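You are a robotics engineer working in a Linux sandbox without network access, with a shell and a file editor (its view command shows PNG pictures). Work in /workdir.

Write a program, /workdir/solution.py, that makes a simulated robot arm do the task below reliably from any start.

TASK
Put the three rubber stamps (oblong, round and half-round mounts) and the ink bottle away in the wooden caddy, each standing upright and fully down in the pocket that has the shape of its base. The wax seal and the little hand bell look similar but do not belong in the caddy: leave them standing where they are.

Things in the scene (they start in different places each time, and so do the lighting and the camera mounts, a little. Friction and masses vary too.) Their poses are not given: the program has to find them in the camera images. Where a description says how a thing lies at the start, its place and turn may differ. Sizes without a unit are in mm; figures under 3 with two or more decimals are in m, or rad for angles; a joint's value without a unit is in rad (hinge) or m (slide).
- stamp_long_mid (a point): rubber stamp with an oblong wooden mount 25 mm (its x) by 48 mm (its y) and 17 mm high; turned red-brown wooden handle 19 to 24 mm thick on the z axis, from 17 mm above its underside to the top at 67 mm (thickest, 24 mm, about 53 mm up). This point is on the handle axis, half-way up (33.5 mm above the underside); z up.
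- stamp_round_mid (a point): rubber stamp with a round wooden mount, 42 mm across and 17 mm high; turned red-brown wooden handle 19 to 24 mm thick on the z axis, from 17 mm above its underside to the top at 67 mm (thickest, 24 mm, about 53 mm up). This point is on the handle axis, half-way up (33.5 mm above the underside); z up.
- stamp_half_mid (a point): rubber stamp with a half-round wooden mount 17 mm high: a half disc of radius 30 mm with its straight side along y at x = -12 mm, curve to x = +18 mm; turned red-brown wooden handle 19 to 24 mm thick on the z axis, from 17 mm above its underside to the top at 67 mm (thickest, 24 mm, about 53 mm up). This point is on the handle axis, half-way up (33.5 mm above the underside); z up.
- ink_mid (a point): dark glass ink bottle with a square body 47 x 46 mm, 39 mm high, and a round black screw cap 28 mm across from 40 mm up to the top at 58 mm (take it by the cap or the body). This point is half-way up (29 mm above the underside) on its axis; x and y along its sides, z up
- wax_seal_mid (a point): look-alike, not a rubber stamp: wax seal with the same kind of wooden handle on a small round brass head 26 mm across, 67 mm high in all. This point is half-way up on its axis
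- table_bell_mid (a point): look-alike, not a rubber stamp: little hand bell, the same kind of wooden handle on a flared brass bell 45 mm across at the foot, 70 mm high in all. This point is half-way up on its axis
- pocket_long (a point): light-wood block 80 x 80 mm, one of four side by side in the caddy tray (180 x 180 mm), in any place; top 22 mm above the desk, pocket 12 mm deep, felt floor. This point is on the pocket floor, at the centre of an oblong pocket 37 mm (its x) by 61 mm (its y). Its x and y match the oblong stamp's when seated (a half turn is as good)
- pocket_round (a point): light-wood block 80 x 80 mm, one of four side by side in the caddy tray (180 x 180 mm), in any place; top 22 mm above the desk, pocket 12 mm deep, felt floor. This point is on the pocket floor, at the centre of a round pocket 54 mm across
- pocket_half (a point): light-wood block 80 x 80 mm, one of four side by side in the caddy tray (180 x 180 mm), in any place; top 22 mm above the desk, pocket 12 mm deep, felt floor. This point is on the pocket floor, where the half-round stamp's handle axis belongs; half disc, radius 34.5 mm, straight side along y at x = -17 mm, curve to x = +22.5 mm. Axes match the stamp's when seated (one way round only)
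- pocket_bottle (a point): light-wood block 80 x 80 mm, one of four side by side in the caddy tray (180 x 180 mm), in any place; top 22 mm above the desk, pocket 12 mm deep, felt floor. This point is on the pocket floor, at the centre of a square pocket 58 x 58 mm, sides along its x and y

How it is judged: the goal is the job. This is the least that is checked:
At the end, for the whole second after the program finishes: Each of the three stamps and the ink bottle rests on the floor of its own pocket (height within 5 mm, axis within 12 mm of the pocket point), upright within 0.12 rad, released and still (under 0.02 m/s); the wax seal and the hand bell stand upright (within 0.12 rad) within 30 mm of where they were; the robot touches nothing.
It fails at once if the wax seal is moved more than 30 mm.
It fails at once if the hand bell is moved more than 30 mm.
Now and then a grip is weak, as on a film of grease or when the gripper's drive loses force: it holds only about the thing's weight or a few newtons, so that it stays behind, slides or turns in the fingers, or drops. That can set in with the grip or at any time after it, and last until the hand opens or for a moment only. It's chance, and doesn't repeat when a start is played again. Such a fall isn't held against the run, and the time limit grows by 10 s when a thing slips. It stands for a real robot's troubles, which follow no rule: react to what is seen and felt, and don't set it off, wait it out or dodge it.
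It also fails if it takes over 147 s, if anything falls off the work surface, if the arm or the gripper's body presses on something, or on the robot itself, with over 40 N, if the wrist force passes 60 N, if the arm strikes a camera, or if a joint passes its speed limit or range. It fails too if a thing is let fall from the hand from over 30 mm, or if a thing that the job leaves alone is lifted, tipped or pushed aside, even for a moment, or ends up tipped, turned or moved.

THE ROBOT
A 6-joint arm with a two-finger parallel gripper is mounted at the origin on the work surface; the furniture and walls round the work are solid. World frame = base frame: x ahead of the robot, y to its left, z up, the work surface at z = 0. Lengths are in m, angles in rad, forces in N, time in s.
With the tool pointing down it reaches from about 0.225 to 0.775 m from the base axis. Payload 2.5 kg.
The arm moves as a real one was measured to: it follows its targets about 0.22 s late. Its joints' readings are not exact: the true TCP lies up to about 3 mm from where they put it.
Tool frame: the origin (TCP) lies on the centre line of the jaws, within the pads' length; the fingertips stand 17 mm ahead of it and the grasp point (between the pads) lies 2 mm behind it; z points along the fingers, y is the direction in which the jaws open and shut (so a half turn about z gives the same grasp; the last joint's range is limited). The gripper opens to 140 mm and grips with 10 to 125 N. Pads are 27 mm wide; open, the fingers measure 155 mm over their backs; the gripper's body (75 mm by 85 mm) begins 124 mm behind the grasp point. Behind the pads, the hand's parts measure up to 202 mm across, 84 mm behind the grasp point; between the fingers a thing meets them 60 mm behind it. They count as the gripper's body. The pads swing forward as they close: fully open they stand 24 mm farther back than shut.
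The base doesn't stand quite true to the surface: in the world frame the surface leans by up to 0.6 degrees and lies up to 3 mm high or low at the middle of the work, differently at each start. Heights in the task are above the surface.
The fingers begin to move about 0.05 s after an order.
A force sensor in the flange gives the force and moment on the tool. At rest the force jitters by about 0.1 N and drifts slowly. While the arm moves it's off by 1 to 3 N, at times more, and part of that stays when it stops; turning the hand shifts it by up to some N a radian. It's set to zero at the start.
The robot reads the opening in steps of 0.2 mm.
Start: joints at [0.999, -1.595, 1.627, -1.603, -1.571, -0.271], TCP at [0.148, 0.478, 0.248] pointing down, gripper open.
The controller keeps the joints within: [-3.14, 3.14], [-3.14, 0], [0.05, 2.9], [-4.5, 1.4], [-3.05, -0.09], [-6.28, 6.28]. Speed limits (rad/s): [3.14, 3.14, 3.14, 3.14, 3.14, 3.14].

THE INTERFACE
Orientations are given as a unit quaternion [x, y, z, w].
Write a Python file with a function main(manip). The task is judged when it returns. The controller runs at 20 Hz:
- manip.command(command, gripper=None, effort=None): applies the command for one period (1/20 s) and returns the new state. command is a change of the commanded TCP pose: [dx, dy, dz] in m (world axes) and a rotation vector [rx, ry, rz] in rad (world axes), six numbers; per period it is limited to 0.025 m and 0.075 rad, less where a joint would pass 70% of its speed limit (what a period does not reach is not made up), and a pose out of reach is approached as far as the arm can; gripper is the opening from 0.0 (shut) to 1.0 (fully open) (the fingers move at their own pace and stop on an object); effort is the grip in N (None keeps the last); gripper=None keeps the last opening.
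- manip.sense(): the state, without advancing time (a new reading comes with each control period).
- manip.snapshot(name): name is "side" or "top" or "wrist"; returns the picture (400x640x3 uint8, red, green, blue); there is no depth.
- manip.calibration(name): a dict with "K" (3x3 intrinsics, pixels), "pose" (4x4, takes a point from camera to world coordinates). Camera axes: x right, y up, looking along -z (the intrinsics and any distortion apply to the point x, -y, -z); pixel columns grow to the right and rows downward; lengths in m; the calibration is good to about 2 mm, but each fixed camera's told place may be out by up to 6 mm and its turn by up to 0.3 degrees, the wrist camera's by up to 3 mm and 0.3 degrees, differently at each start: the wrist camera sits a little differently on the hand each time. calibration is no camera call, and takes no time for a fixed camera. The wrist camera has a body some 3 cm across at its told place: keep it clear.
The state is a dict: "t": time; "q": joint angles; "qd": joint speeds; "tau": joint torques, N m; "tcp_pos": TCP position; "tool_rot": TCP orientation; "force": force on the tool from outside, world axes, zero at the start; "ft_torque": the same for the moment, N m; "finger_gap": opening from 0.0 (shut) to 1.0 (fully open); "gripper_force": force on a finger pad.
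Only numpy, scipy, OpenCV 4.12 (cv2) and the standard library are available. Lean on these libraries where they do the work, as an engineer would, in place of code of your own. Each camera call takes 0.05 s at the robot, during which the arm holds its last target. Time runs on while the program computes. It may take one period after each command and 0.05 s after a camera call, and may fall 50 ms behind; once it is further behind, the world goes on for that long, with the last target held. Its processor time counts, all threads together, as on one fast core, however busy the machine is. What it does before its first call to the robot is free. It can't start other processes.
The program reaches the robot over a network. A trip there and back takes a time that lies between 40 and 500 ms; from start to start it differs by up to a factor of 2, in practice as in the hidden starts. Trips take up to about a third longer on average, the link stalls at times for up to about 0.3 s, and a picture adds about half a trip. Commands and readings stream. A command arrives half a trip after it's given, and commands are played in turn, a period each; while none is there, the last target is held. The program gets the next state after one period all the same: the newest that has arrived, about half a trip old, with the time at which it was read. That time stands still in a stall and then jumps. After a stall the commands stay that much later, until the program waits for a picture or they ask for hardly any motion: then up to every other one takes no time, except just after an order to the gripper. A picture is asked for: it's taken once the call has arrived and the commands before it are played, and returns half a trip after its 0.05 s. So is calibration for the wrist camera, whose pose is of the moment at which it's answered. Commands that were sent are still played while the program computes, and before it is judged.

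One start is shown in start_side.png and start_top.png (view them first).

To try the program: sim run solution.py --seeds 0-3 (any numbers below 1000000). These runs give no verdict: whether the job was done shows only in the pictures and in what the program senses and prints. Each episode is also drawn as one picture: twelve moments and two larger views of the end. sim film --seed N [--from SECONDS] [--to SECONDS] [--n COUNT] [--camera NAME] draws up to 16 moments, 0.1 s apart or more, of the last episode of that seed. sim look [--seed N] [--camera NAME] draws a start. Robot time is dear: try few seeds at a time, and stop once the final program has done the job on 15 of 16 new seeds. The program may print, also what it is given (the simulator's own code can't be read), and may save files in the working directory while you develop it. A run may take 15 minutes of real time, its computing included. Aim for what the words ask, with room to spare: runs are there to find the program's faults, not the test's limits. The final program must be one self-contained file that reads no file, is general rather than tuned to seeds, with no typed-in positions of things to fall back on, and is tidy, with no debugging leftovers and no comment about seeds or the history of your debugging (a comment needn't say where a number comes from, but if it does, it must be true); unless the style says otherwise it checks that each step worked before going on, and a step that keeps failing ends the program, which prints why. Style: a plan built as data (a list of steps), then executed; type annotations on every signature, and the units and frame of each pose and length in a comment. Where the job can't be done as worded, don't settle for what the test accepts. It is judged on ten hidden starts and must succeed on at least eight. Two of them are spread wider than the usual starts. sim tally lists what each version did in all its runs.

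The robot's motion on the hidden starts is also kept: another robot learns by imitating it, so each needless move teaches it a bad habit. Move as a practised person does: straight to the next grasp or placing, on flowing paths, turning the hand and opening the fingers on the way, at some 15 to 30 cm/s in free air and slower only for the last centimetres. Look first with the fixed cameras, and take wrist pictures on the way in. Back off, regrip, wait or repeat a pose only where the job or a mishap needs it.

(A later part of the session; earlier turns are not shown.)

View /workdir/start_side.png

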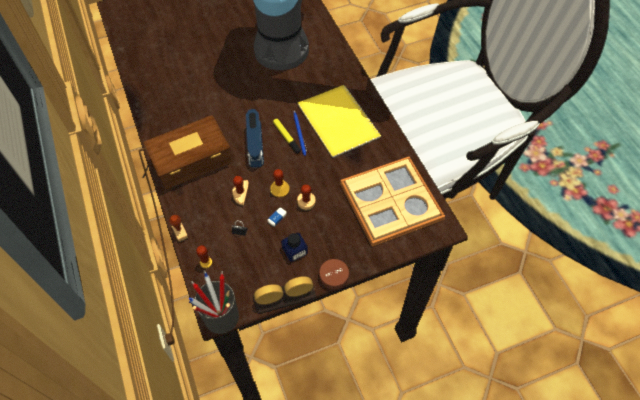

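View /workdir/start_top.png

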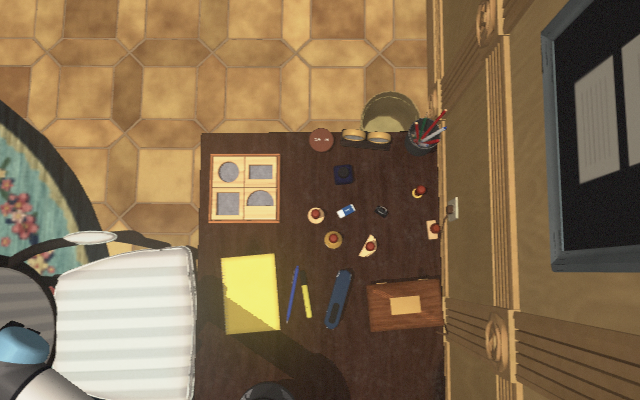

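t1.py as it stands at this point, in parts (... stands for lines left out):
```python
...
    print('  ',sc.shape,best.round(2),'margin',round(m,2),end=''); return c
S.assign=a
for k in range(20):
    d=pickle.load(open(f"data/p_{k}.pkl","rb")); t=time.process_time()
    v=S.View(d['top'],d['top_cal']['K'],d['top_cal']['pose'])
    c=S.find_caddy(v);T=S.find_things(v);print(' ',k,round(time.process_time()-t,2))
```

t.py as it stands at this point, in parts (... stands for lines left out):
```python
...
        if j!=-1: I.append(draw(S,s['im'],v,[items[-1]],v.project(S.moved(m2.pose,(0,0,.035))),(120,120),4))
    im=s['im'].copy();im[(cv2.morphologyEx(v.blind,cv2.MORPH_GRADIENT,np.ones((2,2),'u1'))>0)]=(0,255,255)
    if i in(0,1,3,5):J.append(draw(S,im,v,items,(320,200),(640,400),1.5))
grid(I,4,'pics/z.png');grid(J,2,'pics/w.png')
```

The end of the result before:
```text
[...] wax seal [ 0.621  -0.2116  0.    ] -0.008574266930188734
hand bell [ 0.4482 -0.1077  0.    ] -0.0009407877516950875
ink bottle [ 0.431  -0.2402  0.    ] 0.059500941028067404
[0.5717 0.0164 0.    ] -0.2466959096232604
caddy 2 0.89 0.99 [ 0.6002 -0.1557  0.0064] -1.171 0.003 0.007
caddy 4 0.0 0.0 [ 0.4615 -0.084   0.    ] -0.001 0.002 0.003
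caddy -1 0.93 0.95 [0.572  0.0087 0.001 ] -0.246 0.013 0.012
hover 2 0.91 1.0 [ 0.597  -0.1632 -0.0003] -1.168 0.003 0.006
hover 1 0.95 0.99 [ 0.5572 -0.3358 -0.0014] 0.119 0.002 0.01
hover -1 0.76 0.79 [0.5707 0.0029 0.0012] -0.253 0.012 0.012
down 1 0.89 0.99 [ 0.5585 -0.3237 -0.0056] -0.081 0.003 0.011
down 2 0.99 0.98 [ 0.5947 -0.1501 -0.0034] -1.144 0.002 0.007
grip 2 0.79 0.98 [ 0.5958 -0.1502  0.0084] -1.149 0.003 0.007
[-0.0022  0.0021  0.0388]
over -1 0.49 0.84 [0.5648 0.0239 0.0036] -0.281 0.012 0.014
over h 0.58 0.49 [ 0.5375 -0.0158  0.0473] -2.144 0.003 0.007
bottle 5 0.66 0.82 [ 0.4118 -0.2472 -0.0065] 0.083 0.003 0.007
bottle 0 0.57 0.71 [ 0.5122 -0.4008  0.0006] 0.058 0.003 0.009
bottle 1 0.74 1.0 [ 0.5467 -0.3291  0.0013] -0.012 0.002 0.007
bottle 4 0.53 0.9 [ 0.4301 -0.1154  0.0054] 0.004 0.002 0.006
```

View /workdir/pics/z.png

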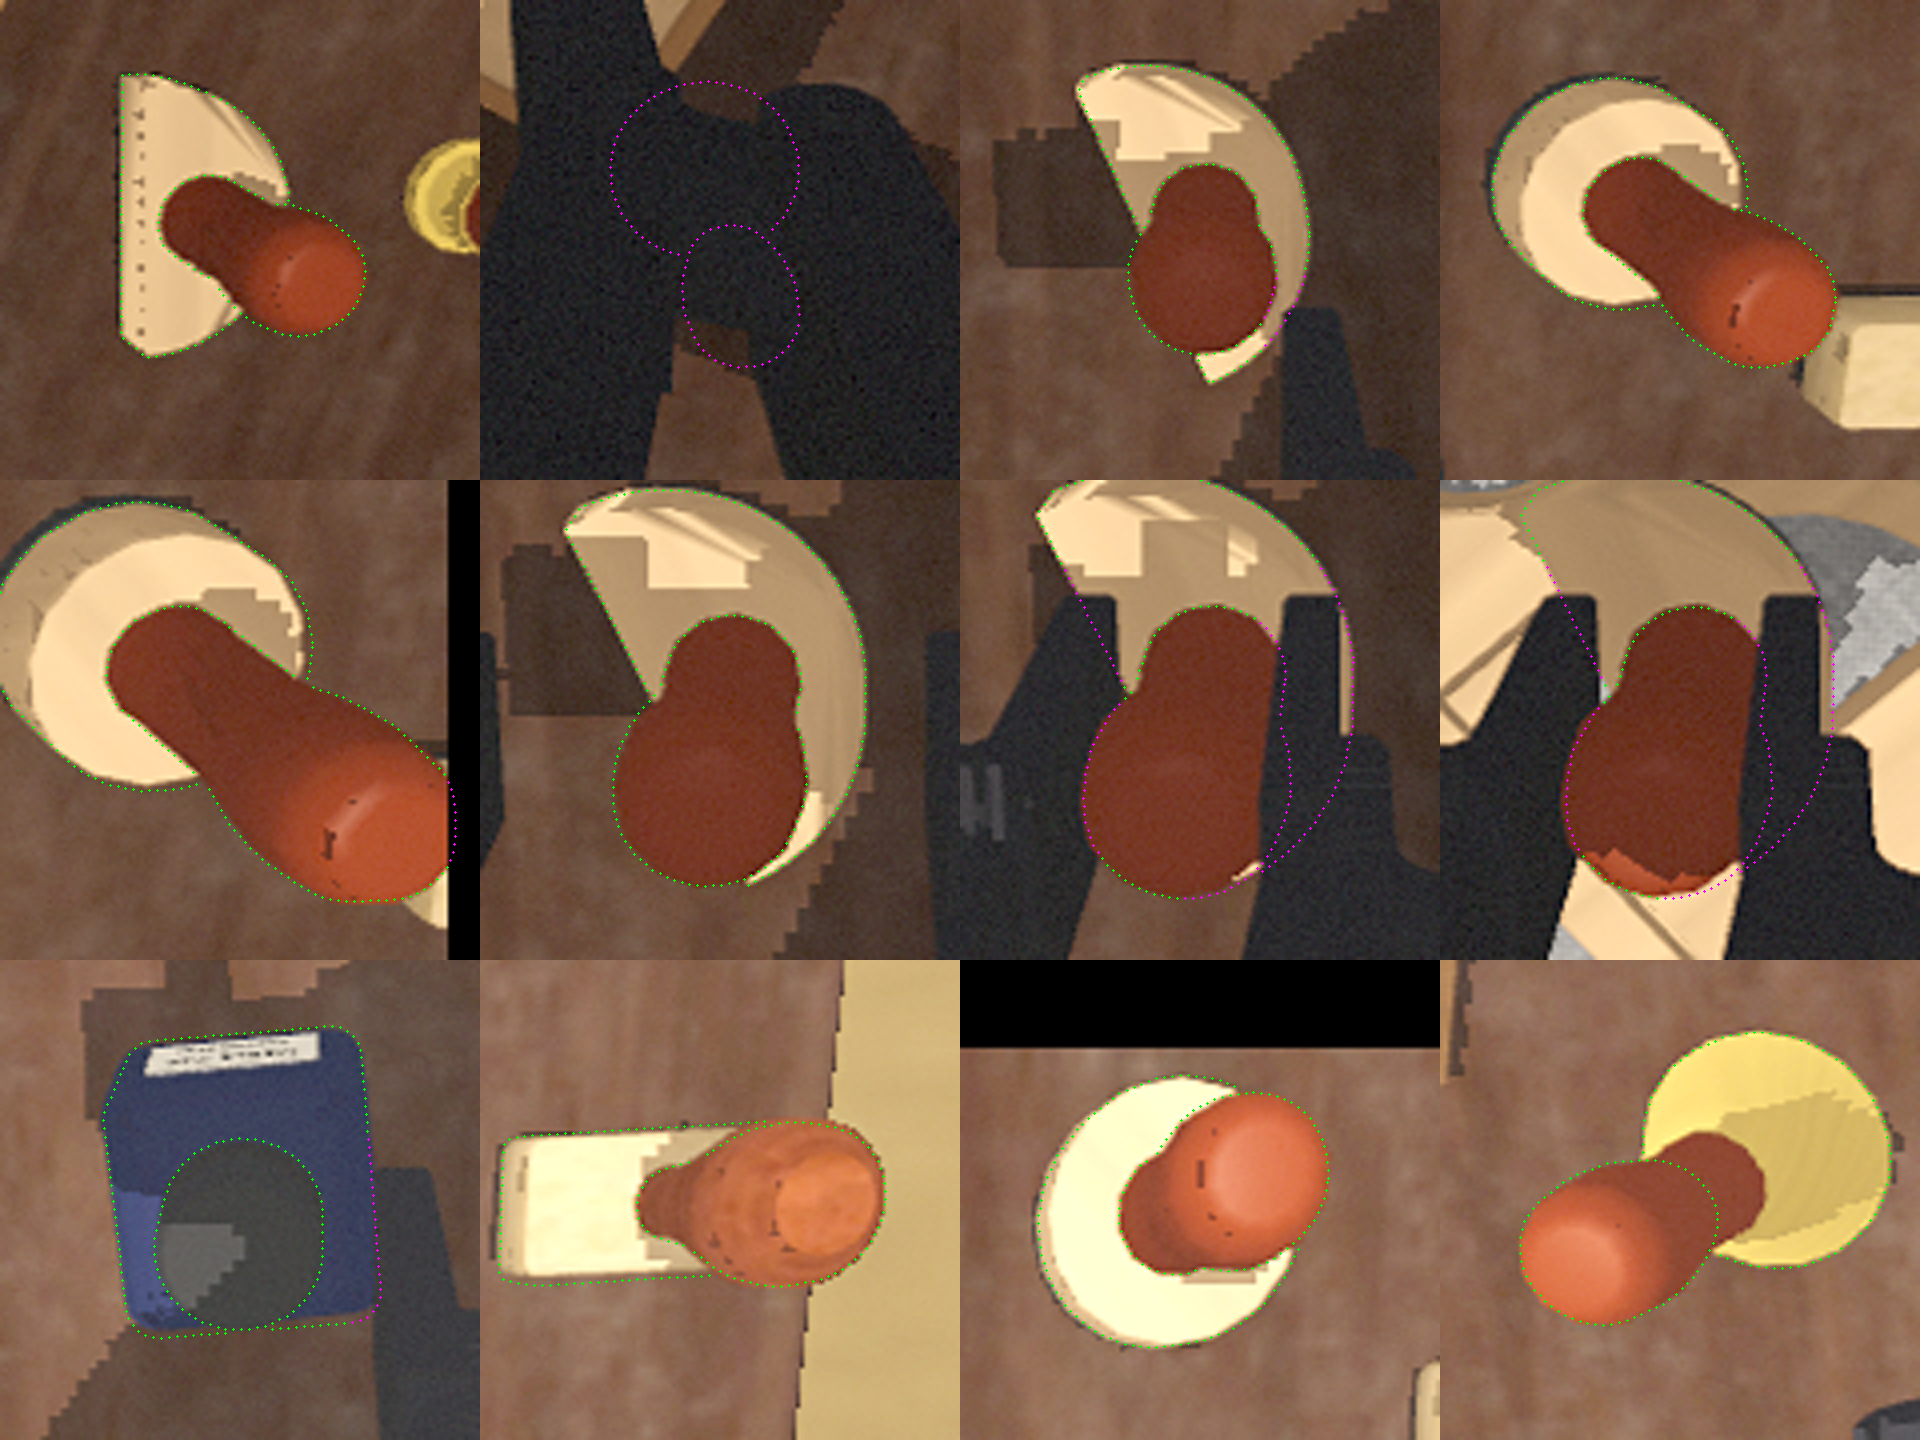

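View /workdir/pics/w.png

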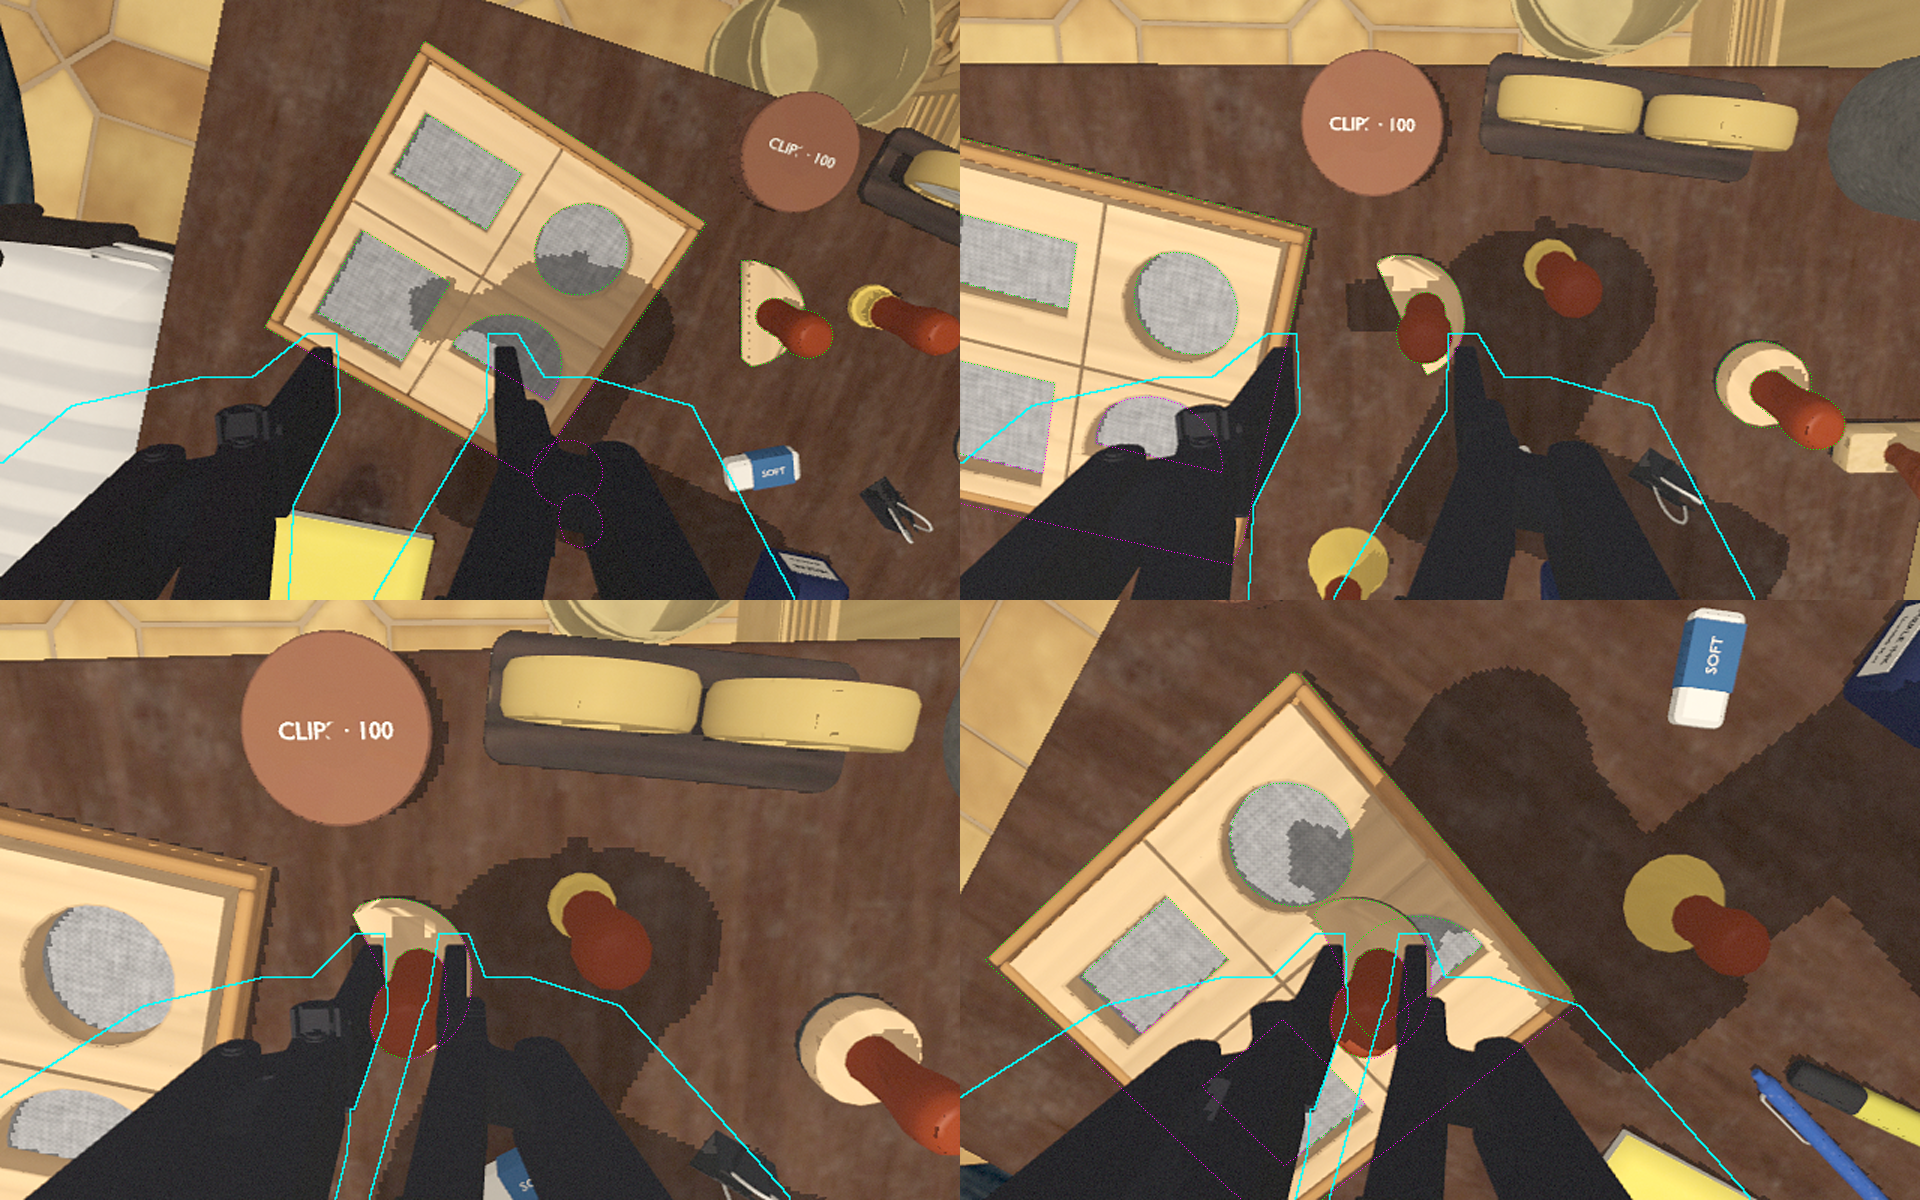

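```bash
cd /workdir; python3 - <<'E'
s=open('part1.py').read()
s=s.replace('''    return (piece((FINGERTIP, 0.0135, pad, pad + 0.008), (-0.048, 0.0135, pad, pad + 0.016)),
            piece((-0.030, 0.015, pad + 0.004, pad + 0.026), (-0.060, 0.019, pad, pad + 0.045),
                  (-0.130, 0.019, 0.008, 0.066)))''','''    return (piece((FINGERTIP, 0.0125, pad, pad + 0.008), (-0.048, 0.0125, pad, pad + 0.014)),
            piece((-0.034, 0.0135, pad + 0.006, pad + 0.020), (-0.055, 0.0135, pad + 0.003, pad + 0.022)),
            piece((-0.052, 0.014, pad + 0.004, pad + 0.036), (-0.090, 0.016, pad / 2 + 0.009, pad / 2 + 0.050),
                  (-0.126, 0.018, 0.013, 0.062)))''')
s=s.replace('''                       Part("red", KNOB.points + (0, 0, 0.003))), "red", 0.0),''','''                       Part("red", turned((0.025, 0.0098), (0.043, 0.0095))),
                       Part("red", KNOB.points + (0, 0, 0.003))), "red", 0.0),''')
open('part1.py','w').write(s)
E
cat > part2.py <<'E'


def align(view: View, caddy: Caddy) -> None:
    """Move a fixed camera's told place so that it sees the caddy where that is known to be."""
    match = search(view, caddy.shape, [caddy.pose], 0.03)
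    if match.score > 0.3:
        view.camera = shifted(view.camera, caddy.pose[:3, 3] - match.pose[:3, 3])


def resting_poses(kind: Kind, support: float) -> list[Frame]:
    """Ways a thing may stand, lean or lie with its lowest corner at the height `support` (m)."""
    poses = [frame(yaw=yaw) for yaw in kind.turns(np.pi / 12)]
    tilts = (0.3, np.pi / 2, 1.8) if kind.marker == "red" else (0.3, np.pi / 2)
    poses += [frame(yaw=heading, pitch=tilt) @ frame(yaw=spin) for tilt in tilts
              for heading in np.arange(0, 2 * np.pi, np.pi / (4 if tilt < 1 else 10))
              for spin in kind.turns(np.pi / 4 if tilt < 1 else np.pi / 2)]
    points = kind.points
    return [shifted(pose, (0, 0, support - moved(pose, points)[:, 2].min())) for pose in poses]


def locate(view: View, thing: Thing, others: Sequence[Thing], caddy: Caddy) -> Match:
    """Find a thing that has got away, however it now stands or lies."""
    kind, best = thing.kind, Match(thing.pose, 0.0)
    spots = [moved(other.pose, other.kind.spot) for other in others
             if other.kind.marker == kind.marker]
    for patch in view.blobs(kind.marker, 0.03, MARKER_AREA[kind.marker]):
        point = view.point_at(patch, 0.03)
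        if np.hypot(*(point - thing.pose[:3, 3])[:2]) > STRAY or any(
                np.hypot(*(patch - view.project(spot))) < 0.018 * view.scale(spot)
                for spot in spots):
            continue
        for support in (POCKET_FLOOR, POCKET_FLOOR + POCKET_DEPTH) if caddy.covers(point) else (0,):
            tries = [search(view, kind.shape, [aimed(view, patch, pose, kind.spot)], 0.009)
                     for pose in resting_poses(kind, support)]
            for guess in sorted(tries, key=lambda match: -match.score)[:4]:
                match = refine_loose(view, kind, guess.pose)
                best = match if match.score > best.score else best
    return best


def refine_loose(view: View, kind: Kind, pose: Frame) -> Match:
    """Fit a thing that need not be standing level."""
    return refine(view, kind.shape, pose, (0.01, 0.01, 0.003, 0.15, 0.15, 0.15),
                  frame(moved(pose, (0, 0, 0.03))))


class Clutter:
    """Height map of all that both fixed cameras fail to see bare desk through, walls included."""
    CELL = 0.005  # m
    LEVEL = 0.01  # m
    LEVELS = 30
    CORNER = np.array([0.0, -0.7])  # m, world x and y of the first cell
    SIZE = (180, 280)  # cells along x and y

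    def __init__(self, top: View, side: View, things: Sequence[Thing], caddy: Caddy) -> None:
        masks = [np.uint8(cv2.blur(view.layer("desk"), (3, 3)) < 0.5) for view in (top, side)]
        masks = [cv2.morphologyEx(mask, cv2.MORPH_CLOSE, np.ones((7, 7))) for mask in masks]
        for shape, pose in [([TRAY], caddy.pose), *((t.kind.shape, t.pose) for t in things)]:
            masks[0][top.silhouette(shape, pose, 3) > 0] = 0
        masks[0] = cv2.morphologyEx(masks[0], cv2.MORPH_OPEN, np.ones((3, 3)))
        cells = np.stack(np.indices(self.SIZE), axis=-1) * self.CELL + self.CORNER
        solid = np.ones(self.SIZE, bool)
        self.heights = np.zeros(self.SIZE, np.float32)  # m
        for level in range(self.LEVELS):
            points = np.c_[cells[solid], np.full(solid.sum(), level * self.LEVEL)]
            pixels = np.zeros((*self.SIZE, 2))
            for view, mask in zip((top, side), masks):
                pixels[solid] = view.project(points) if view is top else view.project(points)[keep]
                keep = sample(mask, pixels, border=1)[solid] > 0
                solid[solid] = keep
            self.heights += solid * np.float32(self.LEVEL)

    def room(self, things: Iterable[Thing], caddy: Caddy) -> Callable[[Array], Array]:
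        """A function giving, for world points (m), the level distance (m) to anything as high."""
        heights = self.heights.copy()
        solids = [moved(thing.pose, part.points) for thing in things for part in thing.kind.shape]
        for points in (*solids, moved(caddy.pose, TRAY.points)):
            cells = np.rint((points[:, :2] - self.CORNER) / self.CELL)[:, ::-1].astype(np.int32)
            patch = cv2.fillConvexPoly(np.zeros_like(heights), cv2.convexHull(cells),
                                       float(points[:, 2].max()))
            heights = np.maximum(heights, patch)
        distances = self.CELL * np.array([
            cv2.distanceTransform(np.uint8(heights <= level * self.LEVEL + 1e-4), cv2.DIST_L2, 5)
            for level in range(self.LEVELS)])

        def lookup(points: Array) -> Array:
            cells = np.moveaxis((points[..., :2] - self.CORNER) / self.CELL, -1, 0)
            return ndimage.map_coordinates(distances, [points[..., 2] / self.LEVEL, *cells],
                                           order=0, mode="nearest")
        return lookup


def hand_points(gap: float, leaning: bool) -> Array:
    """Points (m, tool frame) on the outside of the hand and, if it leans, of the wrist."""
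    points = [part.points for side in (1, -1) for part in finger(gap, side)]
    points += [prism(oblong(0.075, 0.085), -0.126, -0.18),
               prism(oblong(0.03, 0.03) + (0.085, 0.022), -0.19)]  # the camera
    if leaning:
        points += [prism(circle(0.06)[::3], -0.26), prism(circle(0.13)[::3], WRIST_Z)]
    return np.vstack(points)


def crowding(room: Callable[[Array], Array], tool: Frame, points: Array, offsets: Array) -> Array:
    """Cost of the hand's nearness to things, for the tool pose moved by each offset (m)."""
    world = moved(tool, points) + offsets[:, None]
    nearness = ramp(room(world - (0, 0, 0.01)), 0.035, 0.0)
    wrist = np.hypot(*(moved(tool, (0, 0, WRIST_Z)) + offsets)[:, :2].T)
    return np.sum(nearness ** 2, axis=1) + 20 * (ramp(wrist, 0.72, 0.8) + ramp(wrist, 0.3, 0.2))


# --------------------------------------------------------------------------------------- arm

PERIOD = 0.05  # s
TRAVEL_SPEED = 0.26  # m/s
NEAR_SPEED = 0.14  # m/s, lifting off and closing in
TOUCH_SPEED = 0.05  # m/s, the last centimetres
TURN_RATE = 1.3  # rad/s
GRIP_FORCE = 20.0  # N


class Arm:
    """Smooth motion, the gripper and the cameras."""

    def __init__(self, manip: Any) -> None:
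        self.manip = manip
        calibration = manip.calibration("wrist")
        self.state: State = manip.sense()
        self.intrinsics = calibration["K"]  # px
        self.camera_mount = np.linalg.inv(self.tool) @ calibration["pose"]  # camera to tool frame
        self.target = hand_pose(self.tool, 0.0)  # the pose last commanded
        self.opening = self.gap  # m, the jaw gap last commanded

    @property
    def tool(self) -> Frame:
        """Measured pose of the tool."""
        pose = frame(self.state["tcp_pos"])
        pose[:3, :3] = Rotation.from_quat(self.state["tool_rot"]).as_matrix()
        return pose

    @property
    def hand(self) -> HandPose:
        """Measured pose of the hand."""
        return hand_pose(self.tool, self.target[3])

    @property
    def gap(self) -> float:
        """Measured jaw gap (m)."""
        return self.state["finger_gap"] * JAW_SPAN

    @property
    def holding(self) -> bool:
        """Whether the jaws are told to shut and something keeps them apart."""
        return self.opening == 0 and self.gap > 0.008

    @property
    def upward_force(self) -> float:
        """Force (N) on the tool along world z; its zero drifts."""
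        return float(self.state["force"][2])

    def command(self, hand: HandPose) -> None:
        """Command a hand pose for one period."""
        turn = tool_frame(hand)[:3, :3] @ tool_frame(self.target)[:3, :3].T
        change = np.r_[hand[:3] - self.target[:3], Rotation.from_matrix(turn).as_rotvec()]
        self.state = self.manip.command(change, min(self.opening / JAW_SPAN, 1.0), GRIP_FORCE)
        self.target = hand

    def move(self, legs: Sequence[tuple[HandPose, float]],
             stop: Callable[[], bool] = lambda: False) -> bool:
        """Follow straight legs (end pose, speed in m/s), corners rounded; False if stopped."""
        poses = np.array([self.target, *(pose for pose, _ in legs)])
        steps = np.diff(poses, axis=0)
        durations = np.maximum(np.linalg.norm(steps[:, :3], axis=1) / [speed for _, speed in legs],
                               np.linalg.norm(steps[:, 3:], axis=1) / TURN_RATE)
        times = np.r_[0, np.cumsum(durations + 1e-6)]
        window = 7 if times[-1] > 0.2 else 3  # periods over which the speed changes
        clock = PERIOD * np.arange(1 - window // 2, np.ceil(times[-1] / PERIOD) + window // 2 + 1)
        path = np.array([np.interp(clock, times, column) for column in poses.T]).T
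        for hand in ndimage.uniform_filter1d(path, window, axis=0, mode="nearest"):
            self.command(hand)
            if stop():
                return False
        return True

    def arrive(self, across: float, along: float, stop: Callable[[], bool] = lambda: False) -> bool:
        """Let the lagging arm come within (m) of its target, level and in height."""
        for _ in range(30):
            lag = self.hand - self.target
            if np.hypot(*lag[:2]) + 0.05 * np.linalg.norm(lag[3:]) < across and abs(lag[2]) < along:
                return True
            self.command(self.target)
            if stop():
                return False
        self.target = self.hand  # part of the motion was out of reach
        raise StepFailed("the arm did not get to where it was sent")

    def set_jaws(self, opening: float) -> None:
        """Open or shut the jaws to a gap (m), giving them the time to get there."""
        self.opening = opening
        for _ in range(5):
            self.command(self.target)

    def fixed_view(self, name: str) -> View:
        """A picture from a fixed camera."""
        calibration = self.manip.calibration(name)
        view = View(self.manip.snapshot(name), calibration["K"], calibration["pose"])
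        self.state = self.manip.sense()
        return view

    def wrist_view(self) -> tuple[View, Frame]:
        """A wrist picture, taken as the arm runs in to its target, and the tool pose it is of."""
        self.arrive(0.005, 0.015)
        before = self.hand
        image = self.manip.snapshot("wrist")
        self.state = self.manip.sense()
        # The picture falls about midway between the two readings, and the arm is slowing down.
        tool = tool_frame(0.25 * before + 0.75 * self.hand)
        view = View(image, self.intrinsics, tool @ self.camera_mount)
        near, far = (view.silhouette(finger(self.gap, side), tool, 3) for side in (1, -1))
        handle = cv2.dilate(np.uint8(view.layer("red") > 0.5), np.ones((5, 5)))
        view.blind = near | (far & (1 - handle))  # a handle shows in front of the far finger
        return view, tool


# --------------------------------------------------------------------------------------- job

LOOK_BACK = 0.065  # m before the grasp at which the thing is looked at
PASS_HEIGHT = 0.125  # m, TCP height at which the empty fingers pass over everything
CARRY_HEIGHTS = (0.055, 0.07, 0.09)  # m, of a carried thing's underside
HOVER = 0.032  # m above its goal at which a carried thing is looked at
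JAW_PLAY = 0.028  # m by which the jaws open wider than what they take
BUMP_FORCE = 8.0  # N
STRAY = 0.3  # m, how far a thing that got away is looked for
MAX_FAILURES = 5  # for one thing
UP = np.array([0, 0, 1.0, 0, 0, 0])  # one metre up, as a change of HandPose


class Action(Enum):
    """What a step does; each is the Job method of that name."""
    APPROACH = "approach"
    GRASP = "grasp"
    CARRY = "carry"
    LOWER = "lower"
    RELEASE = "release"
    FINISH = "finish"
    FIND = "find"
    CARRY_ASIDE = "carry_aside"


@dataclass(frozen=True)
class Step:
    """One entry of the plan."""
    action: Action
    thing: Thing | None = None


PUT_AWAY = (Action.APPROACH, Action.GRASP, Action.CARRY, Action.LOWER, Action.RELEASE)
SET_DOWN = (Action.CARRY_ASIDE, Action.LOWER, Action.RELEASE)


def steps(thing: Thing, *actions: Action) -> list[Step]:
    """The actions as steps for one thing."""
    return [Step(action, thing) for action in actions]


class Job:
    """What is known of the desk, and the actions that steps are made of."""

    def __init__(self, arm: Arm) -> None:
        self.arm = arm
        top, side = arm.fixed_view("top"), arm.fixed_view("side")
        self.caddy = find_caddy(top)
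        self.things = find_things(top)
        align(side, self.caddy)
        self.clutter = Clutter(top, side, self.things, self.caddy)
        self.map_checked = False  # whether the wrist camera has corrected the fixed ones' offset
        self.in_hand: Frame | None = None  # the held thing's pose in the tool frame
        self.goal = np.eye(4)  # where the held thing is to go
        self.failures: Counter[Thing | None] = Counter()

    # ---- the plan

    def plan(self) -> list[Step]:
        """Put away the things nearest the caddy first, which clears the way for the rest."""
        wanted = [thing for thing in self.things if thing.kind.pocket is not None]
        wanted.sort(key=lambda thing: np.linalg.norm(thing.pose[:3, 3] - self.caddy.pose[:3, 3]))
        return [step for thing in wanted for step in steps(thing, *PUT_AWAY)] + [Step(Action.FINISH)]

    def execute(self, plan: list[Step]) -> None:
        """Do the steps in turn. A step may return further steps, which come next."""
        while plan:
            step, *plan = plan
            try:
                action = getattr(self, step.action.value)
                plan = ((action(step.thing) if step.thing else action()) or []) + plan
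            except StepFailed as failure:
                name = step.thing.kind.name if step.thing else "job"
                message = f"{step.action.value} {name}: {failure}"
                self.failures[step.thing] += 1
                if self.failures[step.thing] >= MAX_FAILURES:
                    raise StepFailed(f"{message} ({MAX_FAILURES} failures)") from failure
                print(f"{self.arm.state['t']:.1f} s: {message}")
                plan = self.remedy(step) + [later for later in plan if later.thing is not step.thing]

    def remedy(self, failed: Step) -> list[Step]:
        """The steps that take the place of a failed one and of the rest for that thing."""
        thing = failed.thing
        if thing is None:
            return [failed]
        if self.in_hand is None or not self.arm.holding:
            return steps(thing, Action.FIND)
        if self.failures[thing] == 1 and self.caddy.covers(self.goal[:3, 3]):
            return steps(thing, Action.CARRY, Action.LOWER, Action.RELEASE)
        return steps(thing, *SET_DOWN, *PUT_AWAY)

    # ---- actions

    def approach(self, thing: Thing) -> None:
        """Bring the hand over the thing, turned and opened for it, and look at it."""
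        arm, kind = self.arm, thing.kind
        grasp = self.choose_grasp(thing)
        look = grasp - np.r_[LOOK_BACK * tool_frame(grasp)[:3, 2], 0, 0, 0]
        arm.opening = self.grip_of(thing)[1] + JAW_PLAY
        self.travel(look)
        view, _ = arm.wrist_view()
        turns = [thing.pose @ frame(yaw=turn) for turn in (0, -0.2, 0.2)]
        guess = search(view, kind.shape, turns, 0.025).pose
        standing = self.standing(thing)
        match = (refine(view, kind.shape, guess, (0.01, 0.01, 0.003, 0, 0, 0.2)) if standing
                 else refine_loose(view, kind, guess))
        if match.score < (0.55 if standing else 0.3):
            raise StepFailed("it is not where it was last seen")
        if not self.map_checked:
            self.shift_map(match.pose[:3, 3] - thing.pose[:3, 3])
        thing.pose = match.pose

    def grasp(self, thing: Thing) -> None:
        """Close in, grip, and see how the thing sits between the fingers."""
        arm = self.arm
        grasp = self.grasp_pose(thing, *arm.target[3:5])
        lined_up = grasp - np.r_[0.03 * tool_frame(grasp)[:3, 2], 0, 0, 0]
        if not self.advance([(lined_up, NEAR_SPEED), (grasp, 0.7 * NEAR_SPEED)]):
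            raise StepFailed("the fingers bumped into something")
        arm.set_jaws(0.0)
        view, tool = arm.wrist_view()
        if abs(arm.gap - self.grip_of(thing)[1]) > 0.008:
            raise StepFailed(f"the jaws shut to {1000 * arm.gap:.0f} mm")
        guess = search(view, thing.kind.shape, [thing.pose], 0.008).pose
        lean = 0.02 if self.standing(thing) else 0.1
        match = refine(view, thing.kind.shape, guess, (0.005, 0.005, 0.003, lean, lean, 0.1))
        if match.score < 0.3:
            raise StepFailed("it does not show between the fingers")
        thing.pose = match.pose
        self.in_hand = np.linalg.inv(tool) @ match.pose

    def carry(self, thing: Thing) -> None:
        """Take the thing to just above its pocket, and look at both."""
        self.goal = self.nearest_seat(thing)
        view, tool = self.transport(thing)
        if not self.check_hold(thing, view, tool):
            raise StepFailed("it cannot be made out between the fingers")
        for other in self.things:
            view.blind |= view.silhouette(other.kind.shape, other.pose, 2)
        guess = search(view, self.caddy.shape, [self.caddy.pose], 0.02).pose
        match = refine(view, self.caddy.shape, guess, (0.01, 0.01, 0.005, 0.005, 0.005, 0.05))
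        if match.score < 0.4:
            raise StepFailed("the caddy cannot be made out")
        self.caddy.pose = match.pose
        self.goal = self.nearest_seat(thing)

    def carry_aside(self, thing: Thing) -> None:
        """Take the thing to just above a free spot of desk, bringing it upright on the way."""
        self.goal = self.choose_spot(thing)
        self.check_hold(thing, *self.transport(thing))

    def lower(self, thing: Thing) -> None:
        """Let the thing down on to its goal."""
        arm = self.arm
        down = self.hand_for(self.goal)
        self.advance([(down + 0.02 * UP, 0.5 * NEAR_SPEED), (down - 0.002 * UP, TOUCH_SPEED)])
        thing.pose = arm.tool @ self.in_hand
        if not arm.holding:
            raise StepFailed("it slipped out of the fingers")
        short = arm.hand[2] - down[2]
        if short > 0.006 and self.caddy.covers(self.goal[:3, 3]):
            raise StepFailed(f"it is stuck {1000 * short:.0f} mm above the pocket floor")

    def release(self, thing: Thing) -> None:
        """Let go, and see that the thing stays where it was put."""
        self.in_hand = None
        self.arm.set_jaws(self.arm.gap + JAW_PLAY)
        view, _ = self.arm.wrist_view()
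        match = refine_loose(view, thing.kind, search(view, thing.kind.shape, [self.goal], 0.012).pose)
        thing.pose = match.pose
        if match.score < 0.25 or not (self.seated(thing) or self.standing(thing)):
            raise StepFailed("it does not sit as it should")
        if self.caddy.covers(self.goal[:3, 3]):
            print(f"{self.arm.state['t']:.1f} s: {thing.kind.name} is in its pocket")

    def finish(self) -> list[Step]:
        """Lift the hand clear, and check that nothing in sight has left its pocket since."""
        self.arm.move([(self.raised(PASS_HEIGHT + 0.03), TRAVEL_SPEED)])
        view, _ = self.arm.wrist_view()
        for thing in self.things:
            if thing.kind.pocket is None:
                continue
            marked = [part for part in thing.kind.shape if part.colour == thing.kind.marker]
            pixels = np.vstack([edge.pixels for edge in outline(view, marked, thing.pose)])
            in_sight = np.mean(sample(view.blind, pixels[None], border=1) == 0) > 0.7
            if in_sight and search(view, marked, [thing.pose], 0.01).score < 0.3:
                self.failures[None] += 1
                if self.failures[None] >= MAX_FAILURES:
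                    raise StepFailed(f"the {thing.kind.name} does not stay in its pocket")
                return [Step(Action.FIND, thing), Step(Action.FINISH)]
        return []

    def find(self, thing: Thing) -> list[Step]:
        """Look for a thing that got away, and return the steps that put it away from there."""
        arm = self.arm
        self.in_hand = None
        arm.opening = thing.kind.grip[1] + JAW_PLAY
        arm.move([(self.raised(PASS_HEIGHT), NEAR_SPEED)])
        for _ in range(3):
            match = locate(arm.wrist_view()[0], thing, self.others(thing), self.caddy)
            centred = np.hypot(*(moved(match.pose, thing.kind.spot) - arm.target[:3])[:2]) < 0.03
            if match.score > 0.3 and centred or match.score > 0.75 and tilt_of(match.pose) < 0.1:
                break
            for name in ("side", "top"):
                if match.score < 0.5:
                    view = arm.fixed_view(name)
                    align(view, self.caddy)
                    seen = locate(view, thing, self.others(thing), self.caddy)
                    match = seen if seen.score > match.score else match
            if match.score > 0.3:
                thing.pose = match.pose
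            spot = moved(thing.pose, thing.kind.spot)
            height = PASS_HEIGHT if match.score > 0.3 else arm.target[2] + 0.06
            self.travel(np.array([*spot[:2], height, arm.target[3], 0, 0]))
        else:
            raise StepFailed("it is nowhere to be seen")
        thing.pose = match.pose
        if self.seated(thing):
            print(f"{arm.state['t']:.1f} s: {thing.kind.name} is in its pocket")
            return []
        if self.standing(thing):
            thing.pose = frame(thing.pose[:3, 3], yaw_of(thing.pose))
            return steps(thing, *PUT_AWAY)
        return steps(thing, Action.APPROACH, Action.GRASP, *SET_DOWN, *PUT_AWAY)

    # ---- what is known

    def others(self, thing: Thing) -> list[Thing]:
        """All things but this one."""
        return [other for other in self.things if other is not thing]

    def standing(self, thing: Thing) -> bool:
        """Whether the thing stands upright on the desk."""
        return tilt_of(thing.pose) < 0.12 and not self.caddy.covers(thing.pose[:3, 3])

    def seated(self, thing: Thing) -> bool:
        """Whether the thing stands upright on the floor of its pocket."""
        offset = thing.pose[:3, 3] - self.caddy.seat(thing.kind)[:3, 3]
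        return tilt_of(thing.pose) < 0.12 and np.hypot(*offset[:2]) < 0.01 and offset[2] < 0.006

    def shift_map(self, offset: Array) -> None:
        """Move all that the fixed cameras saw by their offset (m) from the wrist camera."""
        self.map_checked = True
        self.caddy.pose = shifted(self.caddy.pose, offset)
        self.clutter.corner = self.clutter.corner + offset[:2]
        for thing in self.things:
            thing.pose = shifted(thing.pose, offset)

    def check_hold(self, thing: Thing, view: View, tool: Frame) -> bool:
        """Measure again how the held thing hangs, as it may have slid or swung in the fingers."""
        shape = [part for part in thing.kind.shape if part.colour != "pale"]  # no wood on wood
        thing.pose = tool @ self.in_hand
        pivot = shifted(tool, moved(thing.pose, (0, 0, self.grip_of(thing)[0])) - tool[:3, 3])
        best = refine(view, shape, thing.pose, (0.001, 0.001, 0.002, 0, 0.02, 0.02), pivot)
        if best.score < 0.8:
            guesses = [shifted(pivot @ frame(pitch=swing) @ np.linalg.inv(pivot) @ thing.pose,
                               (0, 0, -slide)) for slide in (-0.01, -0.005, 0, 0.005, 0.01, 0.015)
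                       for swing in np.arange(-0.9, 0.91, 0.15)]
            slipped = refine(view, shape, search(view, shape, guesses, 0.002).pose,
                             (0.002, 0.001, 0.005, 0.02, 0.1, 0.05), pivot)
            best = slipped if slipped.score > best.score + 0.05 else best
        if best.score < 0.35:
            return False
        thing.pose = best.pose
        self.in_hand = np.linalg.inv(tool) @ best.pose
        return True

    # ---- choosing poses

    def grip_of(self, thing: Thing) -> tuple[float, float]:
        """Height on the thing's axis at which it is gripped, and its width there (m)."""
        return thing.kind.grip if tilt_of(thing.pose) < 0.8 else thing.kind.side_grip

    def grasp_pose(self, thing: Thing, yaw: float, pitch: float) -> HandPose:
        """Where the hand grips the thing when turned by yaw and pitch (rad)."""
        point = moved(thing.pose, (0, 0, self.grip_of(thing)[0]))
        floor = moved(thing.pose, thing.kind.points)[:, 2].min()
        if self.caddy.covers(point):
            floor = self.caddy.pose[2, 3] + POCKET_FLOOR + POCKET_DEPTH
        fingertips = FINGERTIP * np.cos(pitch) + 0.0135 * abs(np.sin(pitch))  # m below the TCP
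        return np.array([*point[:2], max(point[2], floor + 0.003 + fingertips), yaw, pitch, 0])

    def choose_grasp(self, thing: Thing) -> HandPose:
        """The grasp that keeps the hand clear of things with the least turning."""
        room = self.clutter.room(self.others(thing), self.caddy)
        now, tilt = self.arm.target[3], tilt_of(thing.pose)
        turn = yaw_of(self.nearest_seat(thing)) - yaw_of(thing.pose)
        if tilt < 0.12:
            attitudes = [(now + change, 0.0) for change in np.linspace(-np.pi, np.pi, 37)]
        else:  # jaws across the axis, leaning with it so that the hand can bring it upright
            heading = np.arctan2(thing.pose[1, 2], thing.pose[0, 2])
            leans = (0.0,) if tilt < 0.8 else (tilt - 1.05, tilt - 0.9, tilt - 0.75)
            attitudes = [(now + wrap(heading + flip - now), max(lean, 0) * np.cos(flip))
                         for flip in (0, np.pi) for lean in leans]
        points = hand_points(self.grip_of(thing)[1] + JAW_PLAY, tilt > 0.8)

        def cost(hand: HandPose) -> float:
            winding = max(abs(hand[3]), abs(hand[3] + wrap(turn)))
            return (crowding(room, tool_frame(hand), points, np.zeros((1, 3)))[0]
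                    + 0.3 * abs(hand[3] - now) + 0.3 * max(0, winding - 1.5) ** 2)
        return min((self.grasp_pose(thing, *attitude) for attitude in attitudes), key=cost)

    def nearest_seat(self, thing: Thing) -> Frame:
        """Of the level poses in which the thing fits its pocket, the one least turned from now."""
        seat, yaw = self.caddy.seat(thing.kind), yaw_of(thing.pose)
        turn = wrap(yaw_of(seat) - yaw, thing.kind.symmetry) if thing.kind.symmetry else 0.0
        return frame(seat[:3, 3], yaw + turn)

    def choose_spot(self, thing: Thing) -> Frame:
        """A nearby pose on free desk in which the hand has room to stand the held thing."""
        room = self.clutter.room(self.others(thing), self.caddy)
        line = np.linspace(-0.24, 0.24, 25)
        offsets = np.stack(np.meshgrid(line, line, [0.0]), axis=-1).reshape(-1, 3)
        here = np.array([*self.arm.target[:2], self.caddy.pose[2, 3]])
        spot_costs = 5 * np.linalg.norm(offsets, axis=1) + 30 * ramp(room(here * (1, 1, 0) + offsets),
                                                                     0.06, 0.03)
        options = []
        for yaw in np.arange(0, 2 * np.pi, np.pi / 8):
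            hand = self.hand_for(frame(here, yaw))
            points = hand_points(self.arm.gap + JAW_PLAY, abs(hand[4]) > 0.3)
            costs = (spot_costs + crowding(room, tool_frame(hand), points, offsets)
                     + 0.3 * abs(hand[3] - self.arm.target[3]) + 0.3 * max(0, abs(hand[3]) - 1.5) ** 2)
            options.append((costs.min(), frame(here + offsets[costs.argmin()], yaw)))
        return min(options, key=lambda option: option[0])[1]

    def hand_for(self, goal: Frame) -> HandPose:
        """The hand pose that puts the held thing at the goal; a slight lean is left uncorrected."""
        hand = hand_pose(goal @ np.linalg.inv(self.in_hand), self.arm.target[3])
        hand[4:] = np.where(abs(hand[4:]) < 0.06, 0, hand[4:])
        hand[:3] += goal[:3, 3] - (tool_frame(hand) @ self.in_hand)[:3, 3]
        return hand

    def choose_route(self, thing: Thing, goal: Array) -> tuple[Array, float]:
        """A straight or gently bowed track (m, world x and y) to the goal, and a height (m) for it.

        Low is preferred: a thing that slips then has less far to fall.
        """
        room = self.clutter.room(self.others(thing), self.caddy)
        start = thing.pose[:2, 3]
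        share = np.linspace(0, 1, 25)[:, None]
        line = start + share * (goal[:2] - start)
        sideways = (goal[:2] - start)[::-1] * (1, -1) * 4 * share * (1 - share)
        width = np.hypot(*thing.kind.points[:, :2].T).max() + 0.02
        for height in CARRY_HEIGHTS if tilt_of(thing.pose) < 0.3 else ():
            for bow in (0, 0.05, -0.05, 0.1, -0.1, 0.15, -0.15):
                track = line + bow * sideways
                if room(np.c_[track, np.full(len(track), height - 0.018)]).min() > width:
                    return track - line, height
        return 0 * line, CARRY_HEIGHTS[-1]

    # ---- motions

    def raised(self, height: float) -> HandPose:
        """The hand drawn back along its fingers until the TCP is at least at the height (m)."""
        hand = self.arm.target
        fingers = tool_frame(hand)[:3, 2]
        rise = max(height - hand[2], 0.0)
        return hand - np.r_[fingers[:2] * min(rise / abs(fingers[2]), 0.05), -rise, 0, 0, 0]

    def travel(self, end: HandPose) -> None:
        """Take the empty hand up, across and down to a pose."""
        self.arm.move([(self.raised(PASS_HEIGHT), 0.8 * TRAVEL_SPEED),
                       (end + max(PASS_HEIGHT + 0.01 - end[2], 0.01) * UP, TRAVEL_SPEED),
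                       (end, NEAR_SPEED)])

    def transport(self, thing: Thing) -> tuple[View, Frame]:
        """Lift the held thing, take it to just above the goal, and take a wrist picture."""
        arm = self.arm
        down = self.hand_for(self.goal)
        bow, height = self.choose_route(thing, self.goal[:3, 3])
        start, end = arm.target.copy(), down.copy()
        start[2] = end[2] = down[2] + self.caddy.pose[2, 3] - self.goal[2, 3] + height
        route = np.linspace(start, end, len(bow)) + np.pad(bow, ((0, 0), (0, 4)))
        legs = [(start, NEAR_SPEED), *((hand, TRAVEL_SPEED) for hand in route[1:]),
                (down + HOVER * UP, NEAR_SPEED)]
        if arm.move(legs, stop=lambda: not arm.holding):
            seen = arm.wrist_view()
            if arm.holding:
                return seen
        thing.pose = arm.tool @ self.in_hand
        raise StepFailed("it slipped out of the fingers")

    def advance(self, legs: Sequence[tuple[HandPose, float]]) -> bool:
        """Follow the legs to their end; on meeting resistance, ease off and return False."""
        arm = self.arm
        unloaded = arm.upward_force

        def bumped() -> bool:
            return arm.upward_force - unloaded > BUMP_FORCE
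        if arm.move(legs, bumped) and arm.arrive(0.002, 0.003, bumped):
            return True
        arm.move([(arm.hand, NEAR_SPEED)])
        return False


def main(manip: Any) -> None:
    """Survey the desk, plan, and execute the plan."""
    cv2.setNumThreads(1)
    try:
        job = Job(Arm(manip))
        job.execute(job.plan())
    except StepFailed as failure:
        print(f"Giving up: {failure}")
    else:
        print("Done: the three stamps and the ink bottle are in their pockets.")
E
python3 - <<'E'
s=open('part1.py').read()+open('part2.py').read()
s=s.replace("from dataclasses import dataclass, field\n","from dataclasses import dataclass\nfrom enum import Enum\n")
s=s.replace("        self.from_world = np.linalg.inv(self.camera)\n","")
s=s.replace("moved(self.from_world, points) @ self.intrinsics.T","(points - self.camera[:3, 3]) @ self.camera[:3, :3] @ self.intrinsics.T")
s=s.replace("max(moved(self.from_world, point)[2], 0.01))","max((point - self.camera[:3, 3]) @ self.camera[:3, 2], 0.01))")
s=s.replace('''        return self.pose @ self.seats[kind]
''','''        return self.pose @ self.seats[kind]

    def covers(self, point: Array) -> bool:
        """Whether a world point (m) is over the tray."""
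        return bool(abs(moved(np.linalg.inv(self.pose), point)[:2]).max() < TRAY.points[:, 0].max())
''')
s=s.replace("FINGERTIP = 0.017  # m ahead of the TCP\n","FINGERTIP = 0.017  # m ahead of the TCP\nWRIST_Z = -0.34  # m, tool frame: roughly where the arm's wrist joints are\n")
s=s.replace("    CORNER = np.array([0.0, -0.7])  # m, world x and y of the first cell\n","").replace("self.CORNER","self.corner")
s=s.replace("        masks = [np.uint8(cv2.blur","        self.corner = np.array([0.0, -0.7])  # m, world x and y of the first cell\n        masks = [np.uint8(cv2.blur")
a=s.index("            points = np.c_[cells[solid]");b=s.index("            self.heights += solid")
s=s[:a]+'''            points = np.dstack([cells, np.full(self.SIZE, level * self.LEVEL)])
            for view, mask in zip((top, side), masks):
                solid &= sample(mask, view.project(points), border=1) > 0
'''+s[b:]
open('solution.py','w').write(s)
E
rm part1.py part2.py; sed -i 's/part1/solution/' t1.py
cat > t.py <<'E'
from dev import *
import solution as S
I=[]
for k in (0,1,6,11,14,17):
    d=pickle.load(open(f"data/p_{k}.pkl","rb"))
    top,side=[S.View(d[n],d[n+'_cal']['K'],d[n+'_cal']['pose']) for n in('top','side')]
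    c=S.find_caddy(top);T=S.find_things(top);t=time.process_time();p=side.camera[:3,3].copy()
    S.align(side,c);C=S.Clutter(top,side,T,c);t1=time.process_time();r=C.room(T,c);print(side.camera[:3,3]-p,t1-t,time.process_time()-t1)
    h=C.heights[30:160,40:190][::-1,::-1]
    I.append(cv2.resize(cv2.applyColorMap(np.uint8(np.clip(h/.2,0,1)*255),cv2.COLORMAP_TURBO)[...,::-1],None,fx=4,fy=4,interpolation=0))
    if k==1:
        P=top.blobs('felt',.01,(.0008,.005));print([top.point_at(p,.01)[:2] for p in P])
grid(I,3,'pics/z.png')
E
python3 t.py
```

View /workdir/pics/z.png

```text
[ 0.0097 -0.004   0.    ] 0.08810310399999999 0.014365895999999934
[-0.0056  0.0097  0.    ] 0.08413639300000009 0.0071581019999999995
[array([ 0.6786, -0.3791]), array([0.5917, 0.0119]), array([0.5854, 0.095 ]), array([ 0.5117, -0.0062]), array([0.4934, 0.0743]), array([ 0.4963, -0.1829]), array([0.3656, 0.3226]), array([ 0.28 , -0.165]), array([0.0726, 0.2934])]
[-0.0033 -0.0087  0.    ] 0.07977063000000006 0.01415762499999973
[-0.0137  0.0008  0.    ] 0.07815676999999965 0.010394393999999973
[-0.0055  0.0118  0.    ] 0.08809722399999975 0.006780773000000018
[-0.0001  0.0078  0.    ] 0.08032830200000074 0.007072981999999506
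```

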